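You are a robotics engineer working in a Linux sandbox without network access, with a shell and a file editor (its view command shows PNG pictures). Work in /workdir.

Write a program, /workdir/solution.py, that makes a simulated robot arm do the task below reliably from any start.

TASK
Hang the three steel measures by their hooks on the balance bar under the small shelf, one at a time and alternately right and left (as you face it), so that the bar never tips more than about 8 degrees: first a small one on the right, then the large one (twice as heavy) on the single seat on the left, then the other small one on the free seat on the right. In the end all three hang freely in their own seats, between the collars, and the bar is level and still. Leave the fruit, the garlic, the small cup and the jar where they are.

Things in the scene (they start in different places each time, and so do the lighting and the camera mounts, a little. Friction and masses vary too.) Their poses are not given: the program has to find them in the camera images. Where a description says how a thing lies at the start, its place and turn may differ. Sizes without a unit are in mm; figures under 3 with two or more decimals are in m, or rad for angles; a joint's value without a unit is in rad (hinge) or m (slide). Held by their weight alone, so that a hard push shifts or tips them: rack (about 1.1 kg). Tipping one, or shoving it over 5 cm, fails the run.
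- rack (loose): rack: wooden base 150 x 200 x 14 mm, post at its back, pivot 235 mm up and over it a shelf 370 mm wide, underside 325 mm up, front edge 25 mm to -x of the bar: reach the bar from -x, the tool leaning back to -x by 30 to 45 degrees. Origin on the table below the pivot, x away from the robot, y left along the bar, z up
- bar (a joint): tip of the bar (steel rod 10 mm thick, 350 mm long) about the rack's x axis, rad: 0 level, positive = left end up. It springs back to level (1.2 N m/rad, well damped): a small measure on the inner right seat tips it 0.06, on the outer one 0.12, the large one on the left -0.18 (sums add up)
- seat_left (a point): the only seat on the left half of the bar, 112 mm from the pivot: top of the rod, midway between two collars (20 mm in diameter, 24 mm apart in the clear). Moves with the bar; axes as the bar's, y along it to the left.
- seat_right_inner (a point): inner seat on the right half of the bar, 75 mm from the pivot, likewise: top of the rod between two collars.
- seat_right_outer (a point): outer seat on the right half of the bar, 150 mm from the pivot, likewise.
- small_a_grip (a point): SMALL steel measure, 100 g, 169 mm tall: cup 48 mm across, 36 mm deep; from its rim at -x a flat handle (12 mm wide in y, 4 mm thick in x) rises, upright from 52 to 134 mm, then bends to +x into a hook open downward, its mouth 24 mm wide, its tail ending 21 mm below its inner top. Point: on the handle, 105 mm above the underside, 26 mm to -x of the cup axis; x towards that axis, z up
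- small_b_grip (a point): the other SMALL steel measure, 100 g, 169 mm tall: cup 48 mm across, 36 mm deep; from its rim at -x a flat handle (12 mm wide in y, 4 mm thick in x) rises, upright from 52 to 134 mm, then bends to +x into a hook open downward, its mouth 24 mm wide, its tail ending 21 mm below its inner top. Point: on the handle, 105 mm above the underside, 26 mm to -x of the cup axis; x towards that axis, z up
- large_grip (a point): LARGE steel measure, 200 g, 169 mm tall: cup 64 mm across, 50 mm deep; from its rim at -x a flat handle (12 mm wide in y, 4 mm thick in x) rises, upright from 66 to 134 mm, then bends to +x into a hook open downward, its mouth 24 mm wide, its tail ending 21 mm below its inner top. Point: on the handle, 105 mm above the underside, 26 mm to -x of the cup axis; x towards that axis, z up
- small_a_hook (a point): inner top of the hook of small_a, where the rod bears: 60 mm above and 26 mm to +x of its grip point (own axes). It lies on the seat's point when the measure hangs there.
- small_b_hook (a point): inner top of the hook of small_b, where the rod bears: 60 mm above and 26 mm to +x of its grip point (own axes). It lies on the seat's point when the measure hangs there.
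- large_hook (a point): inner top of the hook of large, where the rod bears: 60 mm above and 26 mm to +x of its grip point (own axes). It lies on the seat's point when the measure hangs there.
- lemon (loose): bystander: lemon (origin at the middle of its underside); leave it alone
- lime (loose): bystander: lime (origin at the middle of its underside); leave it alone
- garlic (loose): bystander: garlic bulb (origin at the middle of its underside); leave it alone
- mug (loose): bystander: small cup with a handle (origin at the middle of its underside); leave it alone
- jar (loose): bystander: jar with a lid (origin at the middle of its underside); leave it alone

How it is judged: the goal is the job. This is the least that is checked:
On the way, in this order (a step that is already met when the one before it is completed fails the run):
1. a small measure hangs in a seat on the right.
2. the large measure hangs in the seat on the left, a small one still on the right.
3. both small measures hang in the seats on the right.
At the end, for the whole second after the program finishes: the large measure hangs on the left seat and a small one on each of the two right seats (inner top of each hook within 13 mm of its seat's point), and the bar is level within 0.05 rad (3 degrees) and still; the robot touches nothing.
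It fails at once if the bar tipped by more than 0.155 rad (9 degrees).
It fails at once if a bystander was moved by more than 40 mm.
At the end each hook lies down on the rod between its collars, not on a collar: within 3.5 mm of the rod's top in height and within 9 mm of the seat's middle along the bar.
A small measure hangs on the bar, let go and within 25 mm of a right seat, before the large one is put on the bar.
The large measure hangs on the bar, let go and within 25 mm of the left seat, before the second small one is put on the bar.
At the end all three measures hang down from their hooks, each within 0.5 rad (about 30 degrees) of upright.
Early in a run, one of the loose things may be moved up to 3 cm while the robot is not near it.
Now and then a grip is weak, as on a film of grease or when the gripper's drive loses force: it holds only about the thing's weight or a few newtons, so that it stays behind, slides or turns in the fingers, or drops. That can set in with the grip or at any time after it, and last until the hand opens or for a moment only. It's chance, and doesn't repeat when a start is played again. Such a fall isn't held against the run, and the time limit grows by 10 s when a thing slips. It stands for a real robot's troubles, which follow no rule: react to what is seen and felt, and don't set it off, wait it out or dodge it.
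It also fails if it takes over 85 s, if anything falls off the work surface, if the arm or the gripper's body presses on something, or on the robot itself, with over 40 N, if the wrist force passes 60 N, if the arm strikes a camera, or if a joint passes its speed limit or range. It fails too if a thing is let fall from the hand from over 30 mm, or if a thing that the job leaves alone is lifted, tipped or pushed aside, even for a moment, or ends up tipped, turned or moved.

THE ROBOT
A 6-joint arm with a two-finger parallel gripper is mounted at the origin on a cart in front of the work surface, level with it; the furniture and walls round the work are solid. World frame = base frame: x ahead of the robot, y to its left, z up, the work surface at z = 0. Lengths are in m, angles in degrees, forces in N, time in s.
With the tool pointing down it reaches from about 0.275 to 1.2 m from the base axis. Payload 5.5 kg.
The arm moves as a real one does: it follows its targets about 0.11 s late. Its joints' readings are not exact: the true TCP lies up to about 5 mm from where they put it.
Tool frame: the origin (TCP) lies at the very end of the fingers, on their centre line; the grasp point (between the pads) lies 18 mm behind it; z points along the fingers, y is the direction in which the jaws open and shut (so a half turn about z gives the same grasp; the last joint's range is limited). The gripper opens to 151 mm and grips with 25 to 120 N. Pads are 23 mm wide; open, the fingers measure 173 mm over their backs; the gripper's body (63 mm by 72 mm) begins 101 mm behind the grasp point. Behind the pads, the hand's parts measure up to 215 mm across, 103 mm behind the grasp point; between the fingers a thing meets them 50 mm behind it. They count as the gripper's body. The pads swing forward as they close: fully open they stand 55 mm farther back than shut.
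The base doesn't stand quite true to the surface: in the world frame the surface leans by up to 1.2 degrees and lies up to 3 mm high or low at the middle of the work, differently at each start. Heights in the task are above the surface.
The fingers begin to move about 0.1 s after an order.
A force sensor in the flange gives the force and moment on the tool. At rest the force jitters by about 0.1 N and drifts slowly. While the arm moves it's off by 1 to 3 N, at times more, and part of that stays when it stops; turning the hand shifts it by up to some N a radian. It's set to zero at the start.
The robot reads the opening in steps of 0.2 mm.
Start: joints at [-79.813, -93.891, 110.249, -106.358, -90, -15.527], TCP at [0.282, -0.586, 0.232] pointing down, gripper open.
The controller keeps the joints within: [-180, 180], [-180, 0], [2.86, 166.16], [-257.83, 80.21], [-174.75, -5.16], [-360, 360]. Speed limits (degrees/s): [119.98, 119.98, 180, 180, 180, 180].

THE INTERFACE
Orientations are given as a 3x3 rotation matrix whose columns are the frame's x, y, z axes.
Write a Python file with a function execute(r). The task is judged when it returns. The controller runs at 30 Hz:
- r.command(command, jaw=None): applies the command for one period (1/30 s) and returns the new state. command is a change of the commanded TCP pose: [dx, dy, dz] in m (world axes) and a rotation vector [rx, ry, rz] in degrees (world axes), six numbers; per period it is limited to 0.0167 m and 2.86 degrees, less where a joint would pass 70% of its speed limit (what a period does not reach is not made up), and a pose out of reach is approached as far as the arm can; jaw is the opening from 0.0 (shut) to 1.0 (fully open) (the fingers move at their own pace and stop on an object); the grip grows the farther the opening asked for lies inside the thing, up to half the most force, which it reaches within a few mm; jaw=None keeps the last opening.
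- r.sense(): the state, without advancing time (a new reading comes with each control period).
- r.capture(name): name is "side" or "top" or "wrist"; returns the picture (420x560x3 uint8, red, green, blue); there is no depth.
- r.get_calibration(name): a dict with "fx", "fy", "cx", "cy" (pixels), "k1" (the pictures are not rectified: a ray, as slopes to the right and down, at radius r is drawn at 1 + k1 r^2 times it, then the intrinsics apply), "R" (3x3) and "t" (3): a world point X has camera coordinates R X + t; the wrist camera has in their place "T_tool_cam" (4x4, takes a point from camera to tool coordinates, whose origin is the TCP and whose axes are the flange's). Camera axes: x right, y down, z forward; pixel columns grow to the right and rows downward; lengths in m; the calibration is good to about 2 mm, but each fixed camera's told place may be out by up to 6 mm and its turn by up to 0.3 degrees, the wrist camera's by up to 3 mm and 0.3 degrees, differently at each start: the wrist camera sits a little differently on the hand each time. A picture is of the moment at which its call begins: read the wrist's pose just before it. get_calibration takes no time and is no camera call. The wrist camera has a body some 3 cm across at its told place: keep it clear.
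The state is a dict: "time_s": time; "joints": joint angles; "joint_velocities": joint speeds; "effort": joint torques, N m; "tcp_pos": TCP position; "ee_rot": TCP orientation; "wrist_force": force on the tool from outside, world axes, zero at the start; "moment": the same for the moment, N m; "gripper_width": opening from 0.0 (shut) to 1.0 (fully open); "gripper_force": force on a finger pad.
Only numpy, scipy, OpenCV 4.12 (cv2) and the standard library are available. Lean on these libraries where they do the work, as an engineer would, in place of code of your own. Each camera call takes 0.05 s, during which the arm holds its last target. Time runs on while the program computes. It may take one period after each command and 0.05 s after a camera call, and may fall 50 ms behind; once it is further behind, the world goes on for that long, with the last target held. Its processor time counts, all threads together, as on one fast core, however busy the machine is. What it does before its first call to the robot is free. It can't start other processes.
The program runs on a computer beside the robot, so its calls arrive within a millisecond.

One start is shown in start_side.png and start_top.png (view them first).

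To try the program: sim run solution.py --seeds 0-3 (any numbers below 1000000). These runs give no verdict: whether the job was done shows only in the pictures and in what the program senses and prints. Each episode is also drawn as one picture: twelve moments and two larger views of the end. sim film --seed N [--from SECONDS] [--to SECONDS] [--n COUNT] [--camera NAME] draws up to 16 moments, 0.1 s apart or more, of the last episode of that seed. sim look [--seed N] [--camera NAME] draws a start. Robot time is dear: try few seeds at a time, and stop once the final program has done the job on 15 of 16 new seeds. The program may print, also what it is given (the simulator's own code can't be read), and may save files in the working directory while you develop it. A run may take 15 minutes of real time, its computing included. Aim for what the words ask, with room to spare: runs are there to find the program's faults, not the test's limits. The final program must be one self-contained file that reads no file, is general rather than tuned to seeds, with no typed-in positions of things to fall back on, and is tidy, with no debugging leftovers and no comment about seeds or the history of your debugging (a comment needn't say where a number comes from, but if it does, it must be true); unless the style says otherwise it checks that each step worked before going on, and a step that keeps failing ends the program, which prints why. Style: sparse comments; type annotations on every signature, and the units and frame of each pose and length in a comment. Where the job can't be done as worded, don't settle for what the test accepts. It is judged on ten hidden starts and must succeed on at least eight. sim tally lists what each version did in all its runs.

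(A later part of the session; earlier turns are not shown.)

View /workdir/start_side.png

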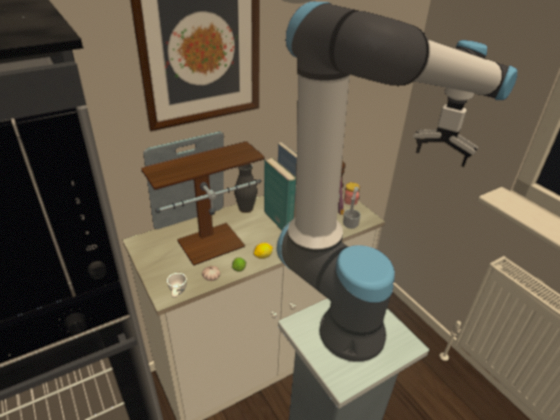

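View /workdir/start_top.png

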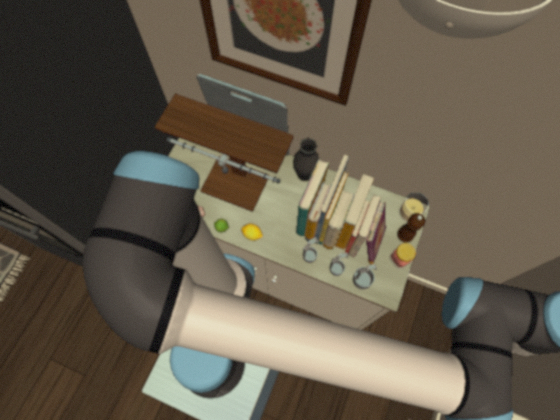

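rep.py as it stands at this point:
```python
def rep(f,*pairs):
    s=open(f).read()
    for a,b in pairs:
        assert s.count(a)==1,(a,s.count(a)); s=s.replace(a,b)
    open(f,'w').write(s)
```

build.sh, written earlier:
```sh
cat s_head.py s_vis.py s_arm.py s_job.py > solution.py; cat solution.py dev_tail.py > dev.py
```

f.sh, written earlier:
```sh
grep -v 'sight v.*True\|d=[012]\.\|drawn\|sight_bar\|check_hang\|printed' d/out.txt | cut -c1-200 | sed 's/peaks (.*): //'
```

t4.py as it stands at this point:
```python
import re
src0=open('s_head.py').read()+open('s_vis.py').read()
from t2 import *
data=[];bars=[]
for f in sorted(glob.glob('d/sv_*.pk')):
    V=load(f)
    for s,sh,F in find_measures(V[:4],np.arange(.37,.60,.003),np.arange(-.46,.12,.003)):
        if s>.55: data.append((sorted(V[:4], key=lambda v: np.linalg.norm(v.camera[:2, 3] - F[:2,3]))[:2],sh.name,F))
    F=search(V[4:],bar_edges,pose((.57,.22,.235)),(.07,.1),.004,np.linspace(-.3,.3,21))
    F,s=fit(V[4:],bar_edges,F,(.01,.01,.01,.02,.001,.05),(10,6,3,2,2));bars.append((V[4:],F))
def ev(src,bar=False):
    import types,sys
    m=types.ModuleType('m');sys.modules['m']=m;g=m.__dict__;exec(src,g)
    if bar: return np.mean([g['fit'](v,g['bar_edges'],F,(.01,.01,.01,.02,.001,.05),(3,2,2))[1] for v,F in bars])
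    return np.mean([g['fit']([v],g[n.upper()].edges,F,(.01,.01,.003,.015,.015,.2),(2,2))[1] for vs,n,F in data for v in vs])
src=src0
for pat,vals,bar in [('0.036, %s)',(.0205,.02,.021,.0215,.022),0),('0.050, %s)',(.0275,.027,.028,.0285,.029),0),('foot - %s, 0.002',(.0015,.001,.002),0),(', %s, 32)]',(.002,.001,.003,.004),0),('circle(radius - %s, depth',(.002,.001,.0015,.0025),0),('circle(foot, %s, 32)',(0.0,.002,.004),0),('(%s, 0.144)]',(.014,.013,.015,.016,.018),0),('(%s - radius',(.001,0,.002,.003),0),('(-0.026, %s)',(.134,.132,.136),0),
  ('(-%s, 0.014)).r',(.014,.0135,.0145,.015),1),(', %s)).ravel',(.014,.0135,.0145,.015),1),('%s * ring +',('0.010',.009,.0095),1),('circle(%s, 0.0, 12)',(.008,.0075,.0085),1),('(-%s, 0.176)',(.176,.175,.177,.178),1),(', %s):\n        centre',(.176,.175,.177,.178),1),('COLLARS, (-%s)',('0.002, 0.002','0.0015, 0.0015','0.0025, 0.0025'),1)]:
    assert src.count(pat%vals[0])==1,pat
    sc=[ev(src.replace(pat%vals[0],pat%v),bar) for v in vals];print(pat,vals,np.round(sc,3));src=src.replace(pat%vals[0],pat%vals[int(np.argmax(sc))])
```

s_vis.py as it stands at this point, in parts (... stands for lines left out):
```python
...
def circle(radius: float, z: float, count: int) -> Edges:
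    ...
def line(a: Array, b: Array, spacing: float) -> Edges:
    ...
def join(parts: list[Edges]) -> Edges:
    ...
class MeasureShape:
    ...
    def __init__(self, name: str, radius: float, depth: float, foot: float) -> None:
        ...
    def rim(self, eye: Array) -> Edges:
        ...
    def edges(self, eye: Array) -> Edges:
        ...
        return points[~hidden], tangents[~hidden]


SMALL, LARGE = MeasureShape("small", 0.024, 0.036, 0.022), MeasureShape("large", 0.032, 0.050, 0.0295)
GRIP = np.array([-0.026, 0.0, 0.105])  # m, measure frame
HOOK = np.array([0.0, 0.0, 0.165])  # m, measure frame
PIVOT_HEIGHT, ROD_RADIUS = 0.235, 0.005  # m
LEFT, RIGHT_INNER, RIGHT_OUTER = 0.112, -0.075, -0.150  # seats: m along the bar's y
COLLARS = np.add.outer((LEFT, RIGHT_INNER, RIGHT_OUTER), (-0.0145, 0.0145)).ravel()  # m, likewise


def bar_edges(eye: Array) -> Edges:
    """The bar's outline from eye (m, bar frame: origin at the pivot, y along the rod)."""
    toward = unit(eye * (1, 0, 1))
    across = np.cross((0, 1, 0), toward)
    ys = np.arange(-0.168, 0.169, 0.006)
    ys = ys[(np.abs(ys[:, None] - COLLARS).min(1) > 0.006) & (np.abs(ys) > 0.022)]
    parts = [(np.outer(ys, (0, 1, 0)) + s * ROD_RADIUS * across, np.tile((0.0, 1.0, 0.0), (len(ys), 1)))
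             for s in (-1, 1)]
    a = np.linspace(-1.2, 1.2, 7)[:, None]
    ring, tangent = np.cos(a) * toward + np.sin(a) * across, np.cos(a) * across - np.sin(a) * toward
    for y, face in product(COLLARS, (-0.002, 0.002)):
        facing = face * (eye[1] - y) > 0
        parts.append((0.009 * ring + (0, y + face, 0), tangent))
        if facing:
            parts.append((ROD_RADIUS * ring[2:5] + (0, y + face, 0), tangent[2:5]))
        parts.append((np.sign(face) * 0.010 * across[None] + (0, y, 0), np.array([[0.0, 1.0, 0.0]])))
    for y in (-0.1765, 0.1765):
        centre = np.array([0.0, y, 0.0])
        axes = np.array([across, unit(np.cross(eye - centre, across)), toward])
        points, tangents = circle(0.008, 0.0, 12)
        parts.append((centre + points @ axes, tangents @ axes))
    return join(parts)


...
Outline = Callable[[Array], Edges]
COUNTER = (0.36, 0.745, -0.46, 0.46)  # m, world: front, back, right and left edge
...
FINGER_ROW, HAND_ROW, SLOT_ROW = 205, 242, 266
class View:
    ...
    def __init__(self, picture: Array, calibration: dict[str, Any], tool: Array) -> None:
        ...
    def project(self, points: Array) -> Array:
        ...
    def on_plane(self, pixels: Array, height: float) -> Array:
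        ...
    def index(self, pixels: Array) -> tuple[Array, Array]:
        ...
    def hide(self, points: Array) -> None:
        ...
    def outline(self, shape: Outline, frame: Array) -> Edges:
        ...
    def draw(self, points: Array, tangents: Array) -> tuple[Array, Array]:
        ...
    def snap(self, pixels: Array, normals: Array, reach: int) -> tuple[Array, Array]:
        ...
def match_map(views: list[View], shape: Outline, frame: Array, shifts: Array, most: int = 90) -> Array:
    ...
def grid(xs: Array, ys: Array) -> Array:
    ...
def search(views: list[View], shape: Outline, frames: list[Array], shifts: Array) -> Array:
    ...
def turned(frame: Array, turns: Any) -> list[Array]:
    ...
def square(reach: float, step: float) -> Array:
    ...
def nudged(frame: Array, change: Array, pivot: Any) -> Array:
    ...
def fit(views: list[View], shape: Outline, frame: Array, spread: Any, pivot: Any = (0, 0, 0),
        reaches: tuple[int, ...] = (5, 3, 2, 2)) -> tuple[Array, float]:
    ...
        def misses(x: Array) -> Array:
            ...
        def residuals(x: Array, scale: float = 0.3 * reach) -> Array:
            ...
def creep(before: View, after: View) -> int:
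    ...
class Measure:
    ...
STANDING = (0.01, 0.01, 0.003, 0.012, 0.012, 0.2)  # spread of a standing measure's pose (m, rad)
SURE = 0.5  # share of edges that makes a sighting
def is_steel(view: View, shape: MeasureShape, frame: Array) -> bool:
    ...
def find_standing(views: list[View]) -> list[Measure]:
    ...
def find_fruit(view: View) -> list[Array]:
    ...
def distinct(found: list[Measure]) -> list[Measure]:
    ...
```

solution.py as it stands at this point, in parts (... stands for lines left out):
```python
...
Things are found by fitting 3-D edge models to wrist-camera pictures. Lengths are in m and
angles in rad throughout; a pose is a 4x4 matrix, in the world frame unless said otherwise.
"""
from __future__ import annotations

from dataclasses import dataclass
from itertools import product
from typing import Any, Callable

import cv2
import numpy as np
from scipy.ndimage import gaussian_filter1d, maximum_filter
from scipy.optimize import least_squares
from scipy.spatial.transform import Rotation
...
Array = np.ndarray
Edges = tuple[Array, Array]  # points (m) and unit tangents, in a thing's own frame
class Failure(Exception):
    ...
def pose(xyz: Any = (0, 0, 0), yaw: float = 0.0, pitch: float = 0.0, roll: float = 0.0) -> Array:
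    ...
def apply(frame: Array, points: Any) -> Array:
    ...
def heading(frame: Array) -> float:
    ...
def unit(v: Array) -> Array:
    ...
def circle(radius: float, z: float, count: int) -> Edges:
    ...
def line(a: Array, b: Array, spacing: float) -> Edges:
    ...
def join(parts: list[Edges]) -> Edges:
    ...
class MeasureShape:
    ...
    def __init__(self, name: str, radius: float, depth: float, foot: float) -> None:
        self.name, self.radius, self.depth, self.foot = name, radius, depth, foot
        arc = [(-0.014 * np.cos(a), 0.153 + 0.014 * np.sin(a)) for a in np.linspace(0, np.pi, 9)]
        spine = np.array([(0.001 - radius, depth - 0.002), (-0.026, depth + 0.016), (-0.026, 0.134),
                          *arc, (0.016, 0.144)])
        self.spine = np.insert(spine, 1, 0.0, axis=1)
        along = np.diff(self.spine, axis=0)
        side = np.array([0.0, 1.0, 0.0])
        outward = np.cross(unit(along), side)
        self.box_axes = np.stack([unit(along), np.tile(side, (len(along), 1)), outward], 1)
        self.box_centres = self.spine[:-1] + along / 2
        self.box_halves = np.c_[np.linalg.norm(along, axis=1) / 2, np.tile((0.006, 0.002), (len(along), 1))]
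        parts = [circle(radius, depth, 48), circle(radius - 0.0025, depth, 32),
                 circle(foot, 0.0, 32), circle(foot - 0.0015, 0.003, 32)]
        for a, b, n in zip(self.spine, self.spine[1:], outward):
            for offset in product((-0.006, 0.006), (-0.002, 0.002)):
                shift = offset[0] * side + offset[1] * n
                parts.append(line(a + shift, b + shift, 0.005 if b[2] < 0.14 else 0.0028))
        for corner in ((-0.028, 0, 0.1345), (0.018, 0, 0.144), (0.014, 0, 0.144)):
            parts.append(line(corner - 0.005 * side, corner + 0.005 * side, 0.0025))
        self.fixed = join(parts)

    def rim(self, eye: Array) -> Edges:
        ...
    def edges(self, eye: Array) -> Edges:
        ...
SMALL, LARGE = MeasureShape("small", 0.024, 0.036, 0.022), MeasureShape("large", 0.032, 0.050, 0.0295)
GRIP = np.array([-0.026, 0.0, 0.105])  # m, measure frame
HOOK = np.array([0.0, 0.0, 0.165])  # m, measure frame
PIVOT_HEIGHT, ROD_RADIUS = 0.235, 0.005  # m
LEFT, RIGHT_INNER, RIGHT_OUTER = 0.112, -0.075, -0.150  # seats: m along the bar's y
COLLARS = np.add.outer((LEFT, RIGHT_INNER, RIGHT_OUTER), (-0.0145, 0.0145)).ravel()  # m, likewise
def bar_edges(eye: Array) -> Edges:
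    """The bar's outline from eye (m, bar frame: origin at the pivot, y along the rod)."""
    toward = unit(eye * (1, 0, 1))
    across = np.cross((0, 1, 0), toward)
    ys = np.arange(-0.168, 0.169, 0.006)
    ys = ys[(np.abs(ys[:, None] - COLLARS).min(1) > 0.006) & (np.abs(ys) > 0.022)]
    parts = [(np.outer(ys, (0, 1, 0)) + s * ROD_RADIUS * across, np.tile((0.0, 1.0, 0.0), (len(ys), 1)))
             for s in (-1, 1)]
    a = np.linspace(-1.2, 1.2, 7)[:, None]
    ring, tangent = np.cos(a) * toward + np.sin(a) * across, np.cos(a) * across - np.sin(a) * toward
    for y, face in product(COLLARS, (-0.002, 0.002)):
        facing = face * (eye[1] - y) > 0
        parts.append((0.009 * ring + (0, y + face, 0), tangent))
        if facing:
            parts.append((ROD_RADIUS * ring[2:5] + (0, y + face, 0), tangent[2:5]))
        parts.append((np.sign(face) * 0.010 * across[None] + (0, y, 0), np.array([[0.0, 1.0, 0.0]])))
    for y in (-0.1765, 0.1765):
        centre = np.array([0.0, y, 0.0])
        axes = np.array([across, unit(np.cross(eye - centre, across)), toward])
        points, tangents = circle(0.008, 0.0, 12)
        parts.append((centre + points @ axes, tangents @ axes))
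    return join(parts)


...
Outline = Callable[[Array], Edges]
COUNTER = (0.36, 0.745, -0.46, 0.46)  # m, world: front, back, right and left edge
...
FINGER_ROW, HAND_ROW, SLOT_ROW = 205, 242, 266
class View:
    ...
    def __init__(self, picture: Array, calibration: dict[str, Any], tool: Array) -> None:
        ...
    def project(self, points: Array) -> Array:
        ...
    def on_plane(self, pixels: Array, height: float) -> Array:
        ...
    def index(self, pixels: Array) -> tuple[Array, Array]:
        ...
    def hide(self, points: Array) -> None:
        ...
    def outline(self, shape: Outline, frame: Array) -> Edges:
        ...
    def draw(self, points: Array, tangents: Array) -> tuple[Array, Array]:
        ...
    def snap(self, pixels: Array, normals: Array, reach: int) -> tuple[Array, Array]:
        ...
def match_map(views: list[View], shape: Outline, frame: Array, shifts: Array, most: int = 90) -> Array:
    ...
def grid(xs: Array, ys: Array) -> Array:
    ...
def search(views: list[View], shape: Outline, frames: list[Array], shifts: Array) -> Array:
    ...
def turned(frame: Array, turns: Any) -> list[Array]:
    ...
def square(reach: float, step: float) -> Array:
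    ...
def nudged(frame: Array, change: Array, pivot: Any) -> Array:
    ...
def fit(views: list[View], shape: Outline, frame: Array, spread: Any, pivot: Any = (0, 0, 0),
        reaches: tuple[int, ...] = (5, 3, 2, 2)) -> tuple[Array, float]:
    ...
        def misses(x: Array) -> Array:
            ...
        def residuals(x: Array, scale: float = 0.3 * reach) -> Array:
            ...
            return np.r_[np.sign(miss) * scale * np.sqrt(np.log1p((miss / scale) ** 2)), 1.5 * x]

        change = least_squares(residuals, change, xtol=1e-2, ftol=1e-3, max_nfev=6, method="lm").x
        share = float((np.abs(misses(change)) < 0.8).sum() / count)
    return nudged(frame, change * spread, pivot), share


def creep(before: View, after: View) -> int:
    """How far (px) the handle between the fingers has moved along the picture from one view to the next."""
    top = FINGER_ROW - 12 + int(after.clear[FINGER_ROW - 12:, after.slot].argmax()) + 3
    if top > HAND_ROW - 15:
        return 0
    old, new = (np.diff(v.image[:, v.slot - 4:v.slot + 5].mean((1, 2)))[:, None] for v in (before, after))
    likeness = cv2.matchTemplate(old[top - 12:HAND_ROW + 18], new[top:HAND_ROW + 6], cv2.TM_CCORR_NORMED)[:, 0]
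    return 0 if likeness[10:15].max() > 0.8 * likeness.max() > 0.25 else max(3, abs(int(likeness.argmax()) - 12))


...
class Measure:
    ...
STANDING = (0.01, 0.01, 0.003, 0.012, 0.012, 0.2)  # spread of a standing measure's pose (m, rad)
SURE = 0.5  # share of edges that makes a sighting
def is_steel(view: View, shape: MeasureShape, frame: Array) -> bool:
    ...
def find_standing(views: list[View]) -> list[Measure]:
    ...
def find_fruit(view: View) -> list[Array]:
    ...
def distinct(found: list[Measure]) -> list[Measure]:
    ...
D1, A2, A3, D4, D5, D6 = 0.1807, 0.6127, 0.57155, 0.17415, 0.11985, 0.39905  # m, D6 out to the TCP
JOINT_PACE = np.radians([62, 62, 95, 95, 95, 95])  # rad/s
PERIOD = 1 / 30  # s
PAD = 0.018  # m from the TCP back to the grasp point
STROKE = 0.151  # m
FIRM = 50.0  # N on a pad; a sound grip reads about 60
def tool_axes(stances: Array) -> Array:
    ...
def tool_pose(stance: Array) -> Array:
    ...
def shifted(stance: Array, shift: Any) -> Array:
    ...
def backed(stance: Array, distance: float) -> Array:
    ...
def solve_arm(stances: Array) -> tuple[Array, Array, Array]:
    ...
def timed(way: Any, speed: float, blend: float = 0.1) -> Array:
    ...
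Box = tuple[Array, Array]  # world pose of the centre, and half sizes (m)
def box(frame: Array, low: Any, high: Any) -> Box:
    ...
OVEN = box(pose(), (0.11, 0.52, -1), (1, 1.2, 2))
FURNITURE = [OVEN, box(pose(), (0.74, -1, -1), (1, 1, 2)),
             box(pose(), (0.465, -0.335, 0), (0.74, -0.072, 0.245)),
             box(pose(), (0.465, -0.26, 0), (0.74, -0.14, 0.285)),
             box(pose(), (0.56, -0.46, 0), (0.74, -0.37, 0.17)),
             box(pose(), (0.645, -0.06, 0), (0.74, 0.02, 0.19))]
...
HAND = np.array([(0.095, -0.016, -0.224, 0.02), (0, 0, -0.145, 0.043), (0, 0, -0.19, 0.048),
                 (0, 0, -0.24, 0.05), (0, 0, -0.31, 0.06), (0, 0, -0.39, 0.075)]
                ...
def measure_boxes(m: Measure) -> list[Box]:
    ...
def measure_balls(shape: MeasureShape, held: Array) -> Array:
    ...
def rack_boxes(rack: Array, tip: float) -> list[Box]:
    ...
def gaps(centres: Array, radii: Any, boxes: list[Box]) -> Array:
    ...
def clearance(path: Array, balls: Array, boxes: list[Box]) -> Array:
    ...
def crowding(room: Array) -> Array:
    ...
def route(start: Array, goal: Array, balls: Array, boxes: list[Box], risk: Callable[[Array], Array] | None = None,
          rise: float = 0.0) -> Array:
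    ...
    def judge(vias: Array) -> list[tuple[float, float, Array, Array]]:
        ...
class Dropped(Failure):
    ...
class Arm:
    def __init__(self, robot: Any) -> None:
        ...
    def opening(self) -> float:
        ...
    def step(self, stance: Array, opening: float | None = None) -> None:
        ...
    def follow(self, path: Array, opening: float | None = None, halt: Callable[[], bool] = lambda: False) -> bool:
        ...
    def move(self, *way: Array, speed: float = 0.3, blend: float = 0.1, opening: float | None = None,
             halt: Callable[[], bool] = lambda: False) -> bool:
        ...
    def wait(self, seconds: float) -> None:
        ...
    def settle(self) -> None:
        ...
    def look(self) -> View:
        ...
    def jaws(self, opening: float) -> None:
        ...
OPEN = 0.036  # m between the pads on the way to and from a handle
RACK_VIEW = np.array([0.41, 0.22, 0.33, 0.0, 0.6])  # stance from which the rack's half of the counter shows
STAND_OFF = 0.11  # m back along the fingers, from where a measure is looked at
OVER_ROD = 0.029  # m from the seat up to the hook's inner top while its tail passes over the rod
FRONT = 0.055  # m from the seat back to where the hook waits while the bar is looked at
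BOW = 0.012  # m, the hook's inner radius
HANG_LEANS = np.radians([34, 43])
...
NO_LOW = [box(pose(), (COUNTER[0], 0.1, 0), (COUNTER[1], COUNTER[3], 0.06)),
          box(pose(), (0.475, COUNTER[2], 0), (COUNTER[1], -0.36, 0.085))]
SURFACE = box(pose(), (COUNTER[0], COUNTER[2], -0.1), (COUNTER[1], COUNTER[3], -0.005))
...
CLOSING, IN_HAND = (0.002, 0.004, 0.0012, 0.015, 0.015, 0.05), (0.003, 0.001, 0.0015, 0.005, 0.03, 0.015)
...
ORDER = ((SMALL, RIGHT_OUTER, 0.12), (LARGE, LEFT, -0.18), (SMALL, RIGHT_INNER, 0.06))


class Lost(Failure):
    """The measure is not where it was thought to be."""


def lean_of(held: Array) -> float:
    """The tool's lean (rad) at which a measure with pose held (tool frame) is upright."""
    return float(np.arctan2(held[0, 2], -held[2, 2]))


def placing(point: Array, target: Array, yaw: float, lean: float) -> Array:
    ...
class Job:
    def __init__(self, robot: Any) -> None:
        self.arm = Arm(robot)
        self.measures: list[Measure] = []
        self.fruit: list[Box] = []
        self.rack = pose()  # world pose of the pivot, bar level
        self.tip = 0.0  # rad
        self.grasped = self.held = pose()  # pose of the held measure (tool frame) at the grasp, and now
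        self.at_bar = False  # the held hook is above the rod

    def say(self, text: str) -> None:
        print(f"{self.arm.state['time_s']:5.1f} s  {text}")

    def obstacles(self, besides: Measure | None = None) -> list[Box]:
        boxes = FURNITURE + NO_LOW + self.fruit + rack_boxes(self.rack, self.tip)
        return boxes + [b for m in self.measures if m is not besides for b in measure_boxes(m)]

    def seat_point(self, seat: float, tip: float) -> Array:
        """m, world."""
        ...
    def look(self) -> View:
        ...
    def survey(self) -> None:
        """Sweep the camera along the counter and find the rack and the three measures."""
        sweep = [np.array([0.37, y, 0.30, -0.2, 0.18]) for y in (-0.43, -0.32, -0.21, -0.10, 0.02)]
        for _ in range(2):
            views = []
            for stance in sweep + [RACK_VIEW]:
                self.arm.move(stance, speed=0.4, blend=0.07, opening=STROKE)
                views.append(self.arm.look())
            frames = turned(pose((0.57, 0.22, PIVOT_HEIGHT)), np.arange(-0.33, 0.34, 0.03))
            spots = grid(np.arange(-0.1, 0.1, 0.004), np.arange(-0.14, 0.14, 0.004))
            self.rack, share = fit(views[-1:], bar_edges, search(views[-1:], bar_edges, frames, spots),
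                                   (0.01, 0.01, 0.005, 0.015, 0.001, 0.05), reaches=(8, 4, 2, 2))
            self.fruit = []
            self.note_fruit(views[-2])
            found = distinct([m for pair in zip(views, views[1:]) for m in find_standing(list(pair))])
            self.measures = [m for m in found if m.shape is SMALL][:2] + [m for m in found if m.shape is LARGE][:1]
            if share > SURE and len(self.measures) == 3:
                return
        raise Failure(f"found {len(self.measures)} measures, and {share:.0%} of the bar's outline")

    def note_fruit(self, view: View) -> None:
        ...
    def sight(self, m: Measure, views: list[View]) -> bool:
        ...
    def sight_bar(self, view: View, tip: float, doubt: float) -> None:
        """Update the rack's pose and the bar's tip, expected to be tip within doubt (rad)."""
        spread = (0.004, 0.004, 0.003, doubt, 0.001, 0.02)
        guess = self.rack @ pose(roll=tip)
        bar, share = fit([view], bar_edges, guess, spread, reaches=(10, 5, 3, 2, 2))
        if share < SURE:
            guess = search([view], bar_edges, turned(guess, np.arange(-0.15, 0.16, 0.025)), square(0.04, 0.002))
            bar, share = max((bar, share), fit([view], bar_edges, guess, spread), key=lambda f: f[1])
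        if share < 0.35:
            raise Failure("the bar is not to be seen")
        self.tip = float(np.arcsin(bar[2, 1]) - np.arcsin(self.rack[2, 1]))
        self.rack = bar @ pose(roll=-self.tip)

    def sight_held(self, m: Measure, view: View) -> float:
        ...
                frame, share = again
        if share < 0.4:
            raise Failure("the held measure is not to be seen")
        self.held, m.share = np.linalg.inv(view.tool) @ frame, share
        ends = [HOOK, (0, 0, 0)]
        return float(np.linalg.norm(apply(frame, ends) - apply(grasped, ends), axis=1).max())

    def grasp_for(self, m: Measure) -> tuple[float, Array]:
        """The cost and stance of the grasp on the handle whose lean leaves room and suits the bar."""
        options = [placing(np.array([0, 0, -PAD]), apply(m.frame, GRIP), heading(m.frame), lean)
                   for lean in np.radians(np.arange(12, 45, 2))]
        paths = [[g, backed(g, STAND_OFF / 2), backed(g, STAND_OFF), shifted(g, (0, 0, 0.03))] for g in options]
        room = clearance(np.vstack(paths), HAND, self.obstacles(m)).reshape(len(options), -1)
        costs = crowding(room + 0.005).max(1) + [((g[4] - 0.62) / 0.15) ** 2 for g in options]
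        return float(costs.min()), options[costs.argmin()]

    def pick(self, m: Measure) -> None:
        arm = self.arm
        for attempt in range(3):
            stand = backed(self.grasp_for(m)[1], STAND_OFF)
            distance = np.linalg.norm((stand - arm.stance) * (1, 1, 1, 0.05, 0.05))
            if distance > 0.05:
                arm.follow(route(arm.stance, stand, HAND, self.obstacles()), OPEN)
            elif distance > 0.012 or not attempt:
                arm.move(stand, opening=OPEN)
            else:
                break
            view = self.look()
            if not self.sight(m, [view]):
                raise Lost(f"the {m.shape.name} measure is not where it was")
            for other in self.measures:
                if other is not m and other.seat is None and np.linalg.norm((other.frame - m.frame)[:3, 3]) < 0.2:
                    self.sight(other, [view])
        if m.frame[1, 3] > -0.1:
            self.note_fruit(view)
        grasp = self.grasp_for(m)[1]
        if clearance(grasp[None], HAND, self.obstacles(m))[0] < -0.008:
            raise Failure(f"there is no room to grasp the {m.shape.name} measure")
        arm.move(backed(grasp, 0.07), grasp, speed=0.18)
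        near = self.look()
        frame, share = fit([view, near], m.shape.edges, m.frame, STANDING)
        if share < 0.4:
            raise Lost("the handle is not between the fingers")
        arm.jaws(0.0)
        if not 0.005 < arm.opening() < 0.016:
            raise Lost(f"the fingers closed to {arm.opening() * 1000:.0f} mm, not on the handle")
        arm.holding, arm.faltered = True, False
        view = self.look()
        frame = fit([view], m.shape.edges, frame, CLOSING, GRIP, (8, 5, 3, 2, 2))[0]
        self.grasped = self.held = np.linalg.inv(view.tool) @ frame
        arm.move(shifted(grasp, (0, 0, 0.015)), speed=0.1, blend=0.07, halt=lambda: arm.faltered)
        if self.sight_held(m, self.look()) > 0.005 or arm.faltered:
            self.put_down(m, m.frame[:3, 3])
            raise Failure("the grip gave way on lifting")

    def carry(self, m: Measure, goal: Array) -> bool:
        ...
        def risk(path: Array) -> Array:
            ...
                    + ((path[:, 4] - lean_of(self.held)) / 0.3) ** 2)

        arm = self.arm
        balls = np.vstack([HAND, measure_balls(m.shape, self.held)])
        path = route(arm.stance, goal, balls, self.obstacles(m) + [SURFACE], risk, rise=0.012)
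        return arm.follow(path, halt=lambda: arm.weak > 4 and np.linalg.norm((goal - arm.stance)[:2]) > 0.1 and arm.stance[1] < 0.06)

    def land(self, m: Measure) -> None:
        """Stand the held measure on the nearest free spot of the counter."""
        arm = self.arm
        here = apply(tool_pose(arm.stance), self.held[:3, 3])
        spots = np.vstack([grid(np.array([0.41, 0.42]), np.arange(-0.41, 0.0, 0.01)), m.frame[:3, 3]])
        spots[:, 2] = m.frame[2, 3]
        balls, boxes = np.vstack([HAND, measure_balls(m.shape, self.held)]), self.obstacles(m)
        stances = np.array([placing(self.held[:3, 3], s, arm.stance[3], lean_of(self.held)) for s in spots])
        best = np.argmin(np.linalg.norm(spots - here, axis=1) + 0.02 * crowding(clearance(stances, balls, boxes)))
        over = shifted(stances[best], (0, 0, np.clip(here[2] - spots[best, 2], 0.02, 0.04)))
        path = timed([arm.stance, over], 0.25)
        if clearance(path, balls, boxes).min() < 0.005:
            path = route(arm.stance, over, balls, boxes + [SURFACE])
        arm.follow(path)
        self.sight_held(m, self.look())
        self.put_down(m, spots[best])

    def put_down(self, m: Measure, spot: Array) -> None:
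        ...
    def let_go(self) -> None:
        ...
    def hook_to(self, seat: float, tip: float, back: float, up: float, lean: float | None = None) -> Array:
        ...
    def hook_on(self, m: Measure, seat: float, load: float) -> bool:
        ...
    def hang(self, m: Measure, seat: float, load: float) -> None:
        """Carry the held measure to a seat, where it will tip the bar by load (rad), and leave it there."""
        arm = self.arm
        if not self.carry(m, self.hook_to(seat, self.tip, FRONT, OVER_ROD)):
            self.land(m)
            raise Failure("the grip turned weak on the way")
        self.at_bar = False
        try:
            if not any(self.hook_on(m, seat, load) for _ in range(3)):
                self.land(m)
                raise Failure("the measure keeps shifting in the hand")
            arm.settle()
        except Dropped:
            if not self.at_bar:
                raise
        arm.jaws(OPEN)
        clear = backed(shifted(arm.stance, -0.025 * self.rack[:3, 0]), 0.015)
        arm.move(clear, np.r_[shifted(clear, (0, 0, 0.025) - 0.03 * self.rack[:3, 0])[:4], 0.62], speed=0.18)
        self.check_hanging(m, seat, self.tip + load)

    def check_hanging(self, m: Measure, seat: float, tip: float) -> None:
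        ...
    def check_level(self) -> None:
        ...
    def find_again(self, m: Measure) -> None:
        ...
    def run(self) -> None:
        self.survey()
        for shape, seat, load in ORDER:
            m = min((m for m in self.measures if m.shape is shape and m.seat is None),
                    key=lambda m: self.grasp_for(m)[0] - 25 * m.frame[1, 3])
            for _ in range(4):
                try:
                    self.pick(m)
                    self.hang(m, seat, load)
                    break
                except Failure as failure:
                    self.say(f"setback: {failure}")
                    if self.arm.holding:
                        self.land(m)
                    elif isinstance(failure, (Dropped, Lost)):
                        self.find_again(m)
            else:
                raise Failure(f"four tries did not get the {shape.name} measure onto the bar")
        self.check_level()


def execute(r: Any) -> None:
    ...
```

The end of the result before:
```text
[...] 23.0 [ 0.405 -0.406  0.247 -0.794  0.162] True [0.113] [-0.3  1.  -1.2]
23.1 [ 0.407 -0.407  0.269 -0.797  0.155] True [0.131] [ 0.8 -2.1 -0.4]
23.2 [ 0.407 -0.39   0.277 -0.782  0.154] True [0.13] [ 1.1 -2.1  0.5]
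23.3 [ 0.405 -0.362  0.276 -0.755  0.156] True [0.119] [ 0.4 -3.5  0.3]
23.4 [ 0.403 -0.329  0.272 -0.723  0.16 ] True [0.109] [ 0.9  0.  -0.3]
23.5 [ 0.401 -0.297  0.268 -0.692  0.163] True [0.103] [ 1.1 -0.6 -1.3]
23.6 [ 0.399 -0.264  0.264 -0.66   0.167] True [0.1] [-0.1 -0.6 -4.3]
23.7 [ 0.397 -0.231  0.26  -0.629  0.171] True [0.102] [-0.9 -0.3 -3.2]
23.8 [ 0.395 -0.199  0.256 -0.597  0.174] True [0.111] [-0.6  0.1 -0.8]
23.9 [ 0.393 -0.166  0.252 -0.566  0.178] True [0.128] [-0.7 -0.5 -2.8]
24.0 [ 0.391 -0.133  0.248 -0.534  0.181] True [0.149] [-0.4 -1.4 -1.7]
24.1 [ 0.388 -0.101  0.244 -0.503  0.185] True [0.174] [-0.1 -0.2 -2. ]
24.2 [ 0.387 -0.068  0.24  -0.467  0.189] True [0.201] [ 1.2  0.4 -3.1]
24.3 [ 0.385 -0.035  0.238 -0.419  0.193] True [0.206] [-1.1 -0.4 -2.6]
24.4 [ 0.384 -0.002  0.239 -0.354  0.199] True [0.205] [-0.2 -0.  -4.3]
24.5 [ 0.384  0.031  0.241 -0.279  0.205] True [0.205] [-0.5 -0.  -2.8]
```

```bash
cd /workdir; python3 - <<'E'
from rep import rep
rep('s_vis.py',('''def creep(''','''def find_bar(view: View, guess: Array, shifts: Array, turn: float, doubt: float) -> tuple[Array, float]:
    """The bar's pose and share of edges, within shifts (m), turn and a tip of doubt (rad) of guess."""
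    frames = turned(guess, np.arange(-turn, turn + 1e-9, 0.025))
    scores = np.array([match_map([view], bar_edges, frame, shifts) for frame in frames])
    fits = []
    for i, height in product(np.argsort(-scores.max(1))[:4], (-0.006, 0.0, 0.006)):
        start = pose(shifts[scores[i].argmax()] + (0, 0, height)) @ frames[i]
        start = search([view], bar_edges, [start @ pose(roll=r) for r in (-doubt, 0, doubt)], square(0.006, 0.002))
        fits.append(fit([view], bar_edges, start, (0.01, 0.01, 0.006, doubt, 0.001, 0.05), reaches=(6, 3, 2, 2)))
    return max(fits, key=lambda f: f[1])


def creep('''))
s=open('s_job.py').read()
a=s.index("            frames = turned(pose((0.57");b=s.index("            self.fruit = []")
s=s[:a]+'''            middle = pose((np.mean(COUNTER[:2]), COUNTER[3] / 2, PIVOT_HEIGHT))
            spots = grid(np.arange(-0.1, 0.1, 0.004), np.arange(-0.15, 0.15, 0.004))
            self.rack, share = find_bar(views[-1], middle, spots, 0.325, 0.02)
'''+s[b:]
a=s.index("        if share < SURE:\n            guess = search([view], bar");b=s.index("        if share < 0.35:")
s=s[:a]+'''        if share < 0.62:
            again = find_bar(view, guess, square(0.04, 0.002), 0.15, doubt)
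            bar, share = max((bar, share), again, key=lambda f: f[1])
'''+s[b:]
a=s.index("    def grasp_for");b=s.index("    def pick(")
s=s[:a]+'''    def grasp_for(self, m: Measure, *gone: Measure) -> Grasp:
        """The grasp on the handle whose lean leaves room and suits the bar, were the measures in gone away."""
        options = [placing(np.array([0, 0, -PAD]), apply(m.frame, GRIP), heading(m.frame), lean)
                   for lean in np.radians(np.arange(12, 45, 2))]
        paths = [[backed(g, d) for d in np.linspace(0, STAND_OFF, 6)] + [shifted(g, (0, 0, 0.03))] for g in options]
        room = clearance(np.vstack(paths), HAND, self.obstacles(m, *gone)).reshape(len(options), -1).min(1)
        costs = crowding(room + 0.005) + [((g[4] - 0.62) / 0.15) ** 2 for g in options]
        best = costs.argmin()
        return Grasp(options[best], room[best], costs[best])

    def next_measure(self, shape: MeasureShape) -> Measure:
        """The standing measure of this shape that leaves the easiest grasps, and rather the nearer one."""
        standing = [m for m in self.measures if m.seat is None]

        def cost(m: Measure) -> float:
            then = sum(self.grasp_for(other, m).cost for other in standing if other.shape is not shape)
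            return self.grasp_for(m).cost + then - 25 * m.frame[1, 3]

        return min((m for m in standing if m.shape is shape), key=cost)

    def make_room(self, m: Measure) -> None:
        """Stand aside a measure that keeps the hand from m."""
        for other in self.measures:
            if other is not m and other.seat is None:
                if self.grasp_for(m).room < TIGHT < self.grasp_for(m, other).room:
                    self.say(f"moving a {other.shape.name} measure out of the way")
                    self.pick(other)
                    self.land(other, apart=0.12)

'''+s[b:]
open('s_job.py','w').write(s)
rep('s_job.py',
("def obstacles(self, besides: Measure | None = None)","def obstacles(self, *besides: Measure)"),("if m is not besides for","if m not in besides for"),
("backed(self.grasp_for(m)[1], STAND_OFF)","backed(self.grasp_for(m).stance, STAND_OFF)"),
("grasp = self.grasp_for(m)[1]\n","grasp, room, _ = self.grasp_for(m)\n"),
("if clearance(grasp[None], HAND, self.obstacles(m))[0] < -0.008:","if room < -0.002:"),
("BOW = ","TIGHT = 0.003  # m of room for the hand, below which a neighbour is moved first\nBOW = "),
("def lean_of(",'''class Grasp(NamedTuple):
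    stance: Array
    room: float  # m
    cost: float


def lean_of('''),
('''                    self.sight(other, [view])
''','''                    known = other.frame
                    if self.sight(other, [view]) and np.linalg.norm((other.frame - known)[:2, 3]) < 0.006:
                        other.frame = known
'''),
('''m: Measure) -> None:
        """Stand the held measure on the nearest free spot of the counter."""''','''m: Measure, apart: float = 0.09) -> None:
        """Stand the held measure on the nearest free spot of the counter, rather apart (m) from the others."""'''),
('''        best = np.argmin(np.linalg.norm(spots - here, axis=1) + 0.02 * crowding(clearance(stances, balls, boxes)))
''','''        costs = np.linalg.norm(spots - here, axis=1) + 0.02 * crowding(clearance(stances, balls, boxes))
        for other in self.measures:
            if other is not m and other.seat is None:
                costs += 20 * np.maximum(apart - np.linalg.norm(spots - other.frame[:3, 3], axis=1), 0)
        best = costs.argmin()
'''),
('''            m = min((m for m in self.measures if m.shape is shape and m.seat is None),
                    key=lambda m: self.grasp_for(m)[0] - 25 * m.frame[1, 3])
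            for _ in range(4):
                try:
                    self.pick(m)''','''            for _ in range(4):
                try:
                    m = self.next_measure(shape)
                    self.make_room(m)
                    self.pick(m)'''),
('''                        self.land(m)
                    elif isinstance(failure, (Dropped, Lost)):
                        self.find_again(m)''','''                        self.land(self.wanted)
                    elif isinstance(failure, (Dropped, Lost)):
                        self.find_again(self.wanted)'''),
('''    def pick(self, m: Measure) -> None:
        arm = self.arm
''','''    def pick(self, m: Measure) -> None:
        arm, self.wanted = self.arm, m
'''),
("        self.fruit: list[Box] = []\n","        self.wanted: Measure | None = None  # the one last reached for\n        self.fruit: list[Box] = []\n"),
)
rep('s_head.py',("Any, Callable","Any, Callable, NamedTuple"))
E
sh build.sh; cat > t9.py <<'E'
exec(open('solution.py').read())
import pickle,glob,time
np.set_printoptions(precision=4,suppress=True,linewidth=200)
for f in sorted(glob.glob('d/log_*.pk')):
    L=pickle.load(open(f,'rb'));V=lambda i:View(L['views'][i]['im'],L['views'][i]['cal'],L['views'][i]['T'])
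    t=time.time();F,s=find_bar(V(5),pose((.5525,.23,.235)),grid(np.arange(-0.1, 0.1, 0.004), np.arange(-0.15, 0.15, 0.004)),.325,.02);t=time.time()-t
    o=[x for x in L['fits'] if x[1]=='bar'][0];e=[x for x in L['fits'] if x[1]=='bar'][-1]
    print(f,f'{s:.2f} {F[:3,3]} roll {F[2,1]:.3f} | old {o[3]:.2f} {o[2][2,3]:.4f} {o[2][2,1]:.3f} | last {e[2][2,1]:.3f} {t:.2f}s')
E
python3 t9.py
```

```text
d/log_190973.pk 0.84 [0.5279 0.2982 0.2373] roll 0.006 | old 0.83 0.2372 0.005 | last 0.016 0.78s
d/log_197211.pk 0.69 [0.5241 0.2097 0.2436] roll 0.015 | old 0.69 0.2363 -0.004 | last 0.029 0.76s
d/log_198124.pk 0.73 [0.5361 0.2249 0.2377] roll 0.010 | old 0.70 0.2375 0.006 | last 0.013 0.73s
d/log_198355.pk 0.84 [0.5398 0.2035 0.2388] roll 0.020 | old 0.78 0.2385 0.013 | last 0.009 0.75s
d/log_199155.pk 0.91 [0.5625 0.1974 0.2413] roll 0.033 | old 0.76 0.2381 0.014 | last 0.014 0.77s
d/log_200770.pk 0.84 [0.5526 0.2045 0.2399] roll 0.024 | old 0.72 0.2374 0.012 | last 0.138 0.77s
d/log_202455.pk 0.84 [0.542  0.2422 0.2378] roll 0.006 | old 0.70 0.2346 -0.006 | last 0.121 0.72s
d/log_202889.pk 0.82 [0.5325 0.2394 0.2444] roll 0.020 | old 0.68 0.2362 -0.007 | last 0.025 0.73s
d/log_204221.pk 0.79 [0.5296 0.3017 0.2437] roll 0.012 | old 0.61 0.2359 -0.014 | last -0.005 0.72s
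d/log_205045.pk 0.85 [0.5563 0.2879 0.2432] roll 0.023 | old 0.72 0.2359 -0.007 | last 0.027 0.73s
d/log_207943.pk 0.86 [0.56   0.2068 0.2436] roll 0.027 | old 0.74 0.2372 -0.004 | last 0.020 0.70s
d/log_208915.pk 0.75 [0.5246 0.2064 0.2384] roll 0.007 | old 0.73 0.2379 0.001 | last 0.003 0.69s
d/log_210778.pk 0.82 [0.5293 0.2214 0.24  ] roll 0.008 | old 0.83 0.2397 0.003 | last 0.007 0.70s
d/log_211814.pk 0.87 [0.5575 0.3138 0.2315] roll 0.007 | old 0.88 0.2319 0.003 | last 0.007 0.67s
d/log_212554.pk 0.85 [0.4936 0.1985 0.2405] roll 0.030 | old 0.41 0.2370 0.008 | last 0.005 0.67s
d/log_213800.pk 0.85 [0.5113 0.2171 0.2367] roll -0.002 | old 0.82 0.2367 0.002 | last 0.006 0.74s
d/log_217616.pk 0.89 [0.5199 0.2053 0.2394] roll 0.015 | old 0.86 0.2389 0.013 | last 0.013 0.78s
d/log_220215.pk 0.85 [0.5458 0.2322 0.2408] roll 0.012 | old 0.75 0.2396 0.002 | last 0.008 0.77s
d/log_225974.pk 0.90 [0.5484 0.3221 0.2396] roll 0.008 | old 0.89 0.2397 0.003 | last 0.002 0.70s
d/log_234956.pk 0.88 [0.567  0.3083 0.242 ] roll 0.021 | old 0.71 0.2352 -0.008 | last 0.022 0.73s
d/log_235210.pk 0.90 [0.5555 0.2427 0.2381] roll -0.003 | old 0.75 0.2361 -0.004 | last -0.009 0.69s
```

```bash
cd /workdir; cat > t10.py <<'E'
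src=open('solution.py').read();exec(src)
import pickle,glob,types,sys
D=[];zs=[]
for f in sorted(glob.glob('d/log_*.pk')):
    L=pickle.load(open(f,'rb'));V=lambda i:View(L['views'][i]['im'],L['views'][i]['cal'],L['views'][i]['T'])
    F,s=find_bar(V(5),pose((.5525,.23,.235)),grid(np.arange(-0.1, 0.1, 0.004), np.arange(-0.15, 0.15, 0.004)),.325,.02);D.append((V(5),F))
def ev(src):
    m=types.ModuleType('m');sys.modules['m']=m;g=m.__dict__;exec(src,g);o=[]
    for v,F in D:
        G,s=g['fit']([v],g['bar_edges'],F,(.02,.02,.02,.06,.001,.05),reaches=(3,2,2,1));o.append((s,G[2,3],G[2,1]))
    return np.mean(o,0).round(4)
for pat,vals in [('OUTER = %s,',(.112,.1125,.113,.114)),('(-%s, 0.0145)',(.0145,.014,.015)),(', %s)).ravel',(.0145,.014,.015)),('(-%s, 0.1765)',(.1765,.175,.176,.177,.178)),(', %s):\n        centre',(.1765,.175,.176,.177,.178,.179)),('%s * ring +',(.009,.008,.01)),('circle(%s, 0.0, 12)',(.008,.0075,.0085)),('COLLARS, (-%s)',('0.002, 0.002','0.0022, 0.0022','0.0025, 0.0025'))]:
    assert src.count(pat%vals[0])==1,pat
    sc=[ev(src.replace(pat%vals[0],pat%v)) for v in vals];print(pat,*zip(vals,map(str,sc)),sep='\n   ');src=src.replace(pat%vals[0],pat%vals[int(np.argmax([s[0] for s in sc]))])
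E
python3 t10.py
```

```text
OUTER = %s,
   (0.112, '[0.8387 0.2402 0.0145]')
   (0.1125, '[0.8413 0.2396 0.0156]')
   (0.113, '[0.8389 0.239  0.0162]')
   (0.114, '[0.8149 0.2378 0.0111]')
(-%s, 0.0145)
   (0.0145, '[0.8413 0.2396 0.0156]')
   (0.014, '[0.8242 0.2396 0.0167]')
   (0.015, '[0.8212 0.2394 0.0147]')
, %s)).ravel
   (0.0145, '[0.8413 0.2396 0.0156]')
   (0.014, '[0.826  0.2396 0.0139]')
   (0.015, '[0.8239 0.2394 0.0168]')
(-%s, 0.1765)
   (0.1765, '[0.8413 0.2396 0.0156]')
   (0.175, '[0.8238 0.2396 0.0164]')
   (0.176, '[0.8341 0.2397 0.0151]')
   (0.177, '[0.8445 0.2395 0.0179]')
   (0.178, '[0.8329 0.2394 0.0201]')
, %s):
        centre
   (0.1765, '[0.8445 0.2395 0.0179]')
   (0.175, '[0.8302 0.2396 0.0186]')
   (0.176, '[0.8436 0.2396 0.019 ]')
   (0.177, '[0.8506 0.2395 0.0156]')
   (0.178, '[0.8339 0.2394 0.014 ]')
   (0.179, '[0.8287 0.2395 0.0145]')
%s * ring +
   (0.009, '[0.8506 0.2395 0.0156]')
   (0.008, '[0.78   0.2407 0.0177]')
   (0.01, '[0.8386 0.2385 0.0157]')
circle(%s, 0.0, 12)
   (0.008, '[0.8506 0.2395 0.0156]')
   (0.0075, '[0.8513 0.2396 0.0168]')
   (0.0085, '[0.8164 0.2394 0.0153]')
COLLARS, (-%s)
   ('0.002, 0.002', '[0.8513 0.2396 0.0168]')
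   ('0.0022, 0.0022', '[0.8583 0.2394 0.0152]')
   ('0.0025, 0.0025', '[0.8352 0.2391 0.0141]')
```

```bash
cd /workdir; python3 - <<'E'
from rep import rep
rep('s_vis.py',('OUTER = 0.112,','OUTER = 0.1125,'),('(-0.1765, 0.1765)','(-0.177, 0.177)'),('0.009 * ring','0.0095 * ring'),('COLLARS, (-0.002, 0.002)','COLLARS, (-0.0022, 0.0022)'))
E
cat > inj_tail.py <<'E'

import json
class Inj:
    def __init__(s,r,mode,nth,where):
        s.r,s.mode,s.nth,s.where=r,mode,nth,where;s.on=None;s.done=False
    def __getattr__(s,n): return getattr(s.r,n)
    def fix(s,st):
        if s.on is not None and not s.done and s.mode=='weak': st=dict(st,gripper_force=10.)
        return st
    def sense(s): return s.fix(s.r.sense())
    def command(s,c,jaw=None):
        j=J[0];a=j.arm
        if s.on is None and a.holding and sum(m.seat is not None for m in j.measures)==s.nth and eval(s.where,dict(y=a.stance[1],z=a.stance[2],j=j)):
            s.on=0;j.say(f'INJECT {s.mode} at {apply(tool_pose(a.stance),j.held[:3,3])}')
        if s.on is not None and not s.done:
            s.on+=1
            if jaw: s.done=True
            elif s.mode=='drop': jaw=0.095 if s.on<7 else 0.0;s.done=s.on>=7
        return s.fix(s.r.command(c,jaw))
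_ex2=execute
def execute(r):
    k=str(int(r.get_calibration('top')['t'][0]*-1e6));_ex2(Inj(r,*json.load(open('d/inj.json'))[k]))
E
echo 'cat dev.py inj_tail.py > inj.py' >> build.sh; sh build.sh
cat > d/inj.json <<'E'
{"198124":["weak",1,"y>-0.28"],"212554":["drop",0,"y>-0.1"],"210778":["drop",0,"y>-0.12"],"197211":["drop",0,"j.at_bar"],"204221":["drop",1,"y>0.33"],"205045":["drop",2,"y>0.12"]}
E
sim run inj.py --seeds 14-19 > d/out.txt; sh f.sh
```

```text
seed 14: ran (51.18 s, 4.27 s of it while the program computed)
  {'wrist_N': 4.37, 'joint_speed': 0.53}
    log 198124
      6.0 s    [survey v5] small 0.76 [ 0.4066 -0.236   0.0015] -35 | small 0.73 [ 0.4603 -0.0355 -0.0002] -16 | large 0.83 [ 0.4197 -0.363   0.0012] -48 rack [0.5368 0.2246 0.2363] -0.003
     17.9 s  small measure let go [ 0.8 -0.9 -1. ] mm from its seat, bar at +0.122 rad
     20.1 s    [sight v13] False small 0.76 [ 0.4066 -0.236   0.0015] -35
     23.4 s  INJECT weak at [ 0.3997 -0.2924  0.1726]
     27.7 s  setback: the grip turned weak on the way
     36.8 s  large measure let go [ 1.2 -0.3 -2.2] mm from its seat, bar at -0.046 rad
     47.5 s  small measure let go [ 1.5 -0.5 -2.6] mm from its seat, bar at +0.004 rad
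     49.8 s  the bar stands at +0.004 rad, within 0.001
     49.8 s  done
    WEAK 23.4:10 23.9:10 24.3:10 24.6:10 25.0:10 25.4:10 25.8:10 26.1:10
seed 15: ran (17.33 s, 2.95 s of it while the program computed)
  {'wrist_N': 24.04, 'joint_speed': 0.53}
    log 212554
      6.0 s    [survey v5] small 0.82 [ 0.4108 -0.3299 -0.0039] -27 | small 0.79 [ 0.4015 -0.2466 -0.0057] -32 | large 0.74 [ 0.4702 -0.0278 -0.0012] -13 rack [0.4941 0.1982 0.2394] -0.044
     14.0 s  INJECT drop at [ 0.4    -0.1006  0.0582]
     15.0 s  setback: the held measure is not to be seen
     16.0 s  stopped: the hand ran into something
    WEAK 14.1:0 14.1:0 14.2:0 14.2:0 14.2:0 14.3:0 14.3:16
seed 16: ran (50.17 s, 3.88 s of it while the program computed)
  {'wrist_N': 6.11, 'joint_speed': 0.53}
    log 210778
      6.0 s    [survey v5] small 0.82 [ 0.4195 -0.1535  0.0028] -32 | small 0.76 [ 0.4093 -0.2467  0.0041] -30 | large 0.81 [ 0.4098 -0.3644  0.006 ] -36 rack [0.5299 0.2213 0.2388] 0.053
     13.4 s  INJECT drop at [ 0.4229 -0.1229 -0.0021]
     15.8 s  setback: the grip gave way on lifting
     24.0 s  small measure let go [ 0.9 -0.1 -1.8] mm from its seat, bar at +0.120 rad
     35.7 s  large measure let go [ 0.6 -0.5 -2.3] mm from its seat, bar at -0.052 rad
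     46.5 s  small measure let go [ 1.2  1.  -2.7] mm from its seat, bar at -0.004 rad
     48.8 s  the bar stands at -0.003 rad, within 0.000
     48.8 s  done
    WEAK 13.5:0 13.6:0 13.6:0 13.6:0 13.7:0 13.7:0 13.7:21
seed 17: ran (46.97 s, 5.08 s of it while the program computed)
  {'wrist_N': 5.71, 'joint_speed': 0.53}
    log 197211
      6.0 s    [survey v5] small 0.78 [ 0.4228 -0.1856  0.0013] -26 | small 0.74 [ 0.4075 -0.2606 -0.0014] -38 | large 0.72 [ 0.492  -0.0307  0.0017] -14 rack [0.5236 0.2098 0.2447] -0.048
     17.0 s  INJECT drop at [0.5293 0.0598 0.1088]
     18.2 s    [sight_held v13] 0.79 d=42.1 grip [-24.3  -1.5  13. ] lean 33.9/34 F 64 w 6.0
     22.3 s  small measure let go [-0.8 -6.4 -1.4] mm from its seat, bar at +0.108 rad
     32.3 s  large measure let go [ 1.1 -0.5 -2.2] mm from its seat, bar at -0.053 rad
     43.3 s  small measure let go [ 0.9 -1.4 -1.8] mm from its seat, bar at +0.001 rad
     45.6 s  the bar stands at +0.000 rad, within 0.001
     45.6 s  done
    WEAK 17.1:0 17.2:0 17.3:0 17.3:0 17.3:0 17.4:0 17.4:13
seed 18: ran (35.87 s, 4.82 s of it while the program computed)
  {'wrist_N': 8.05, 'joint_speed': 0.53}
    log 204221
      6.0 s    [survey v5] small 0.79 [ 0.4182 -0.3627  0.0024] -43 | small 0.79 [ 0.3987 -0.2684  0.0011] -55 | large 0.75 [ 0.4595 -0.0459  0.0033] -22 rack [0.5302 0.3018 0.2426] 0.090
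     19.0 s  small measure let go [ 1.  -1.2 -1.9] mm from its seat, bar at +0.119 rad
     24.5 s  INJECT drop at [0.4572 0.3341 0.102 ]
     25.1 s  setback: the measure slipped out of the fingers
     34.0 s  stopped: the large measure is not standing on the counter
    WEAK 24.6:0 24.7:0 24.8:0 24.9:0 24.9:0 25.0:0 25.1:0 25.1:0
seed 19: ran (51.84 s, 3.89 s of it while the program computed)
  {'wrist_N': 5.7, 'joint_speed': 0.53}
    log 205045
      6.0 s    [survey v5] small 0.80 [ 0.3745 -0.2968 -0.0027] -34 | small 0.76 [ 0.418  -0.1331 -0.0021] -38 | large 0.82 [ 0.4067 -0.3653 -0.0033] -42 rack [0.5569 0.2877 0.242 ] -0.093
     19.6 s  small measure let go [ 0.9 -6.1 -3.1] mm from its seat, bar at +0.124 rad
     25.8 s  setback: the grip gave way on lifting
     35.8 s  large measure let go [ 0.7  0.1 -2.1] mm from its seat, bar at -0.046 rad
     42.0 s  INJECT drop at [0.4138 0.1225 0.0964]
     42.8 s    [sight_held v28] 0.41 d=42.4 grip [-34.1  -2.2  11.4] lean 31.0/34 F 63 w 5.3
     46.6 s  small measure let go [-0.1 -5.8  0.3] mm from its seat, bar at +0.002 rad
     50.5 s  the bar stands at -0.048 rad, within 0.001
     50.5 s  done
    WEAK 23.7:48 23.7:6 23.8:5 23.9:4 23.9:4 42.2:0 42.3:0 42.3:0
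6 run
```

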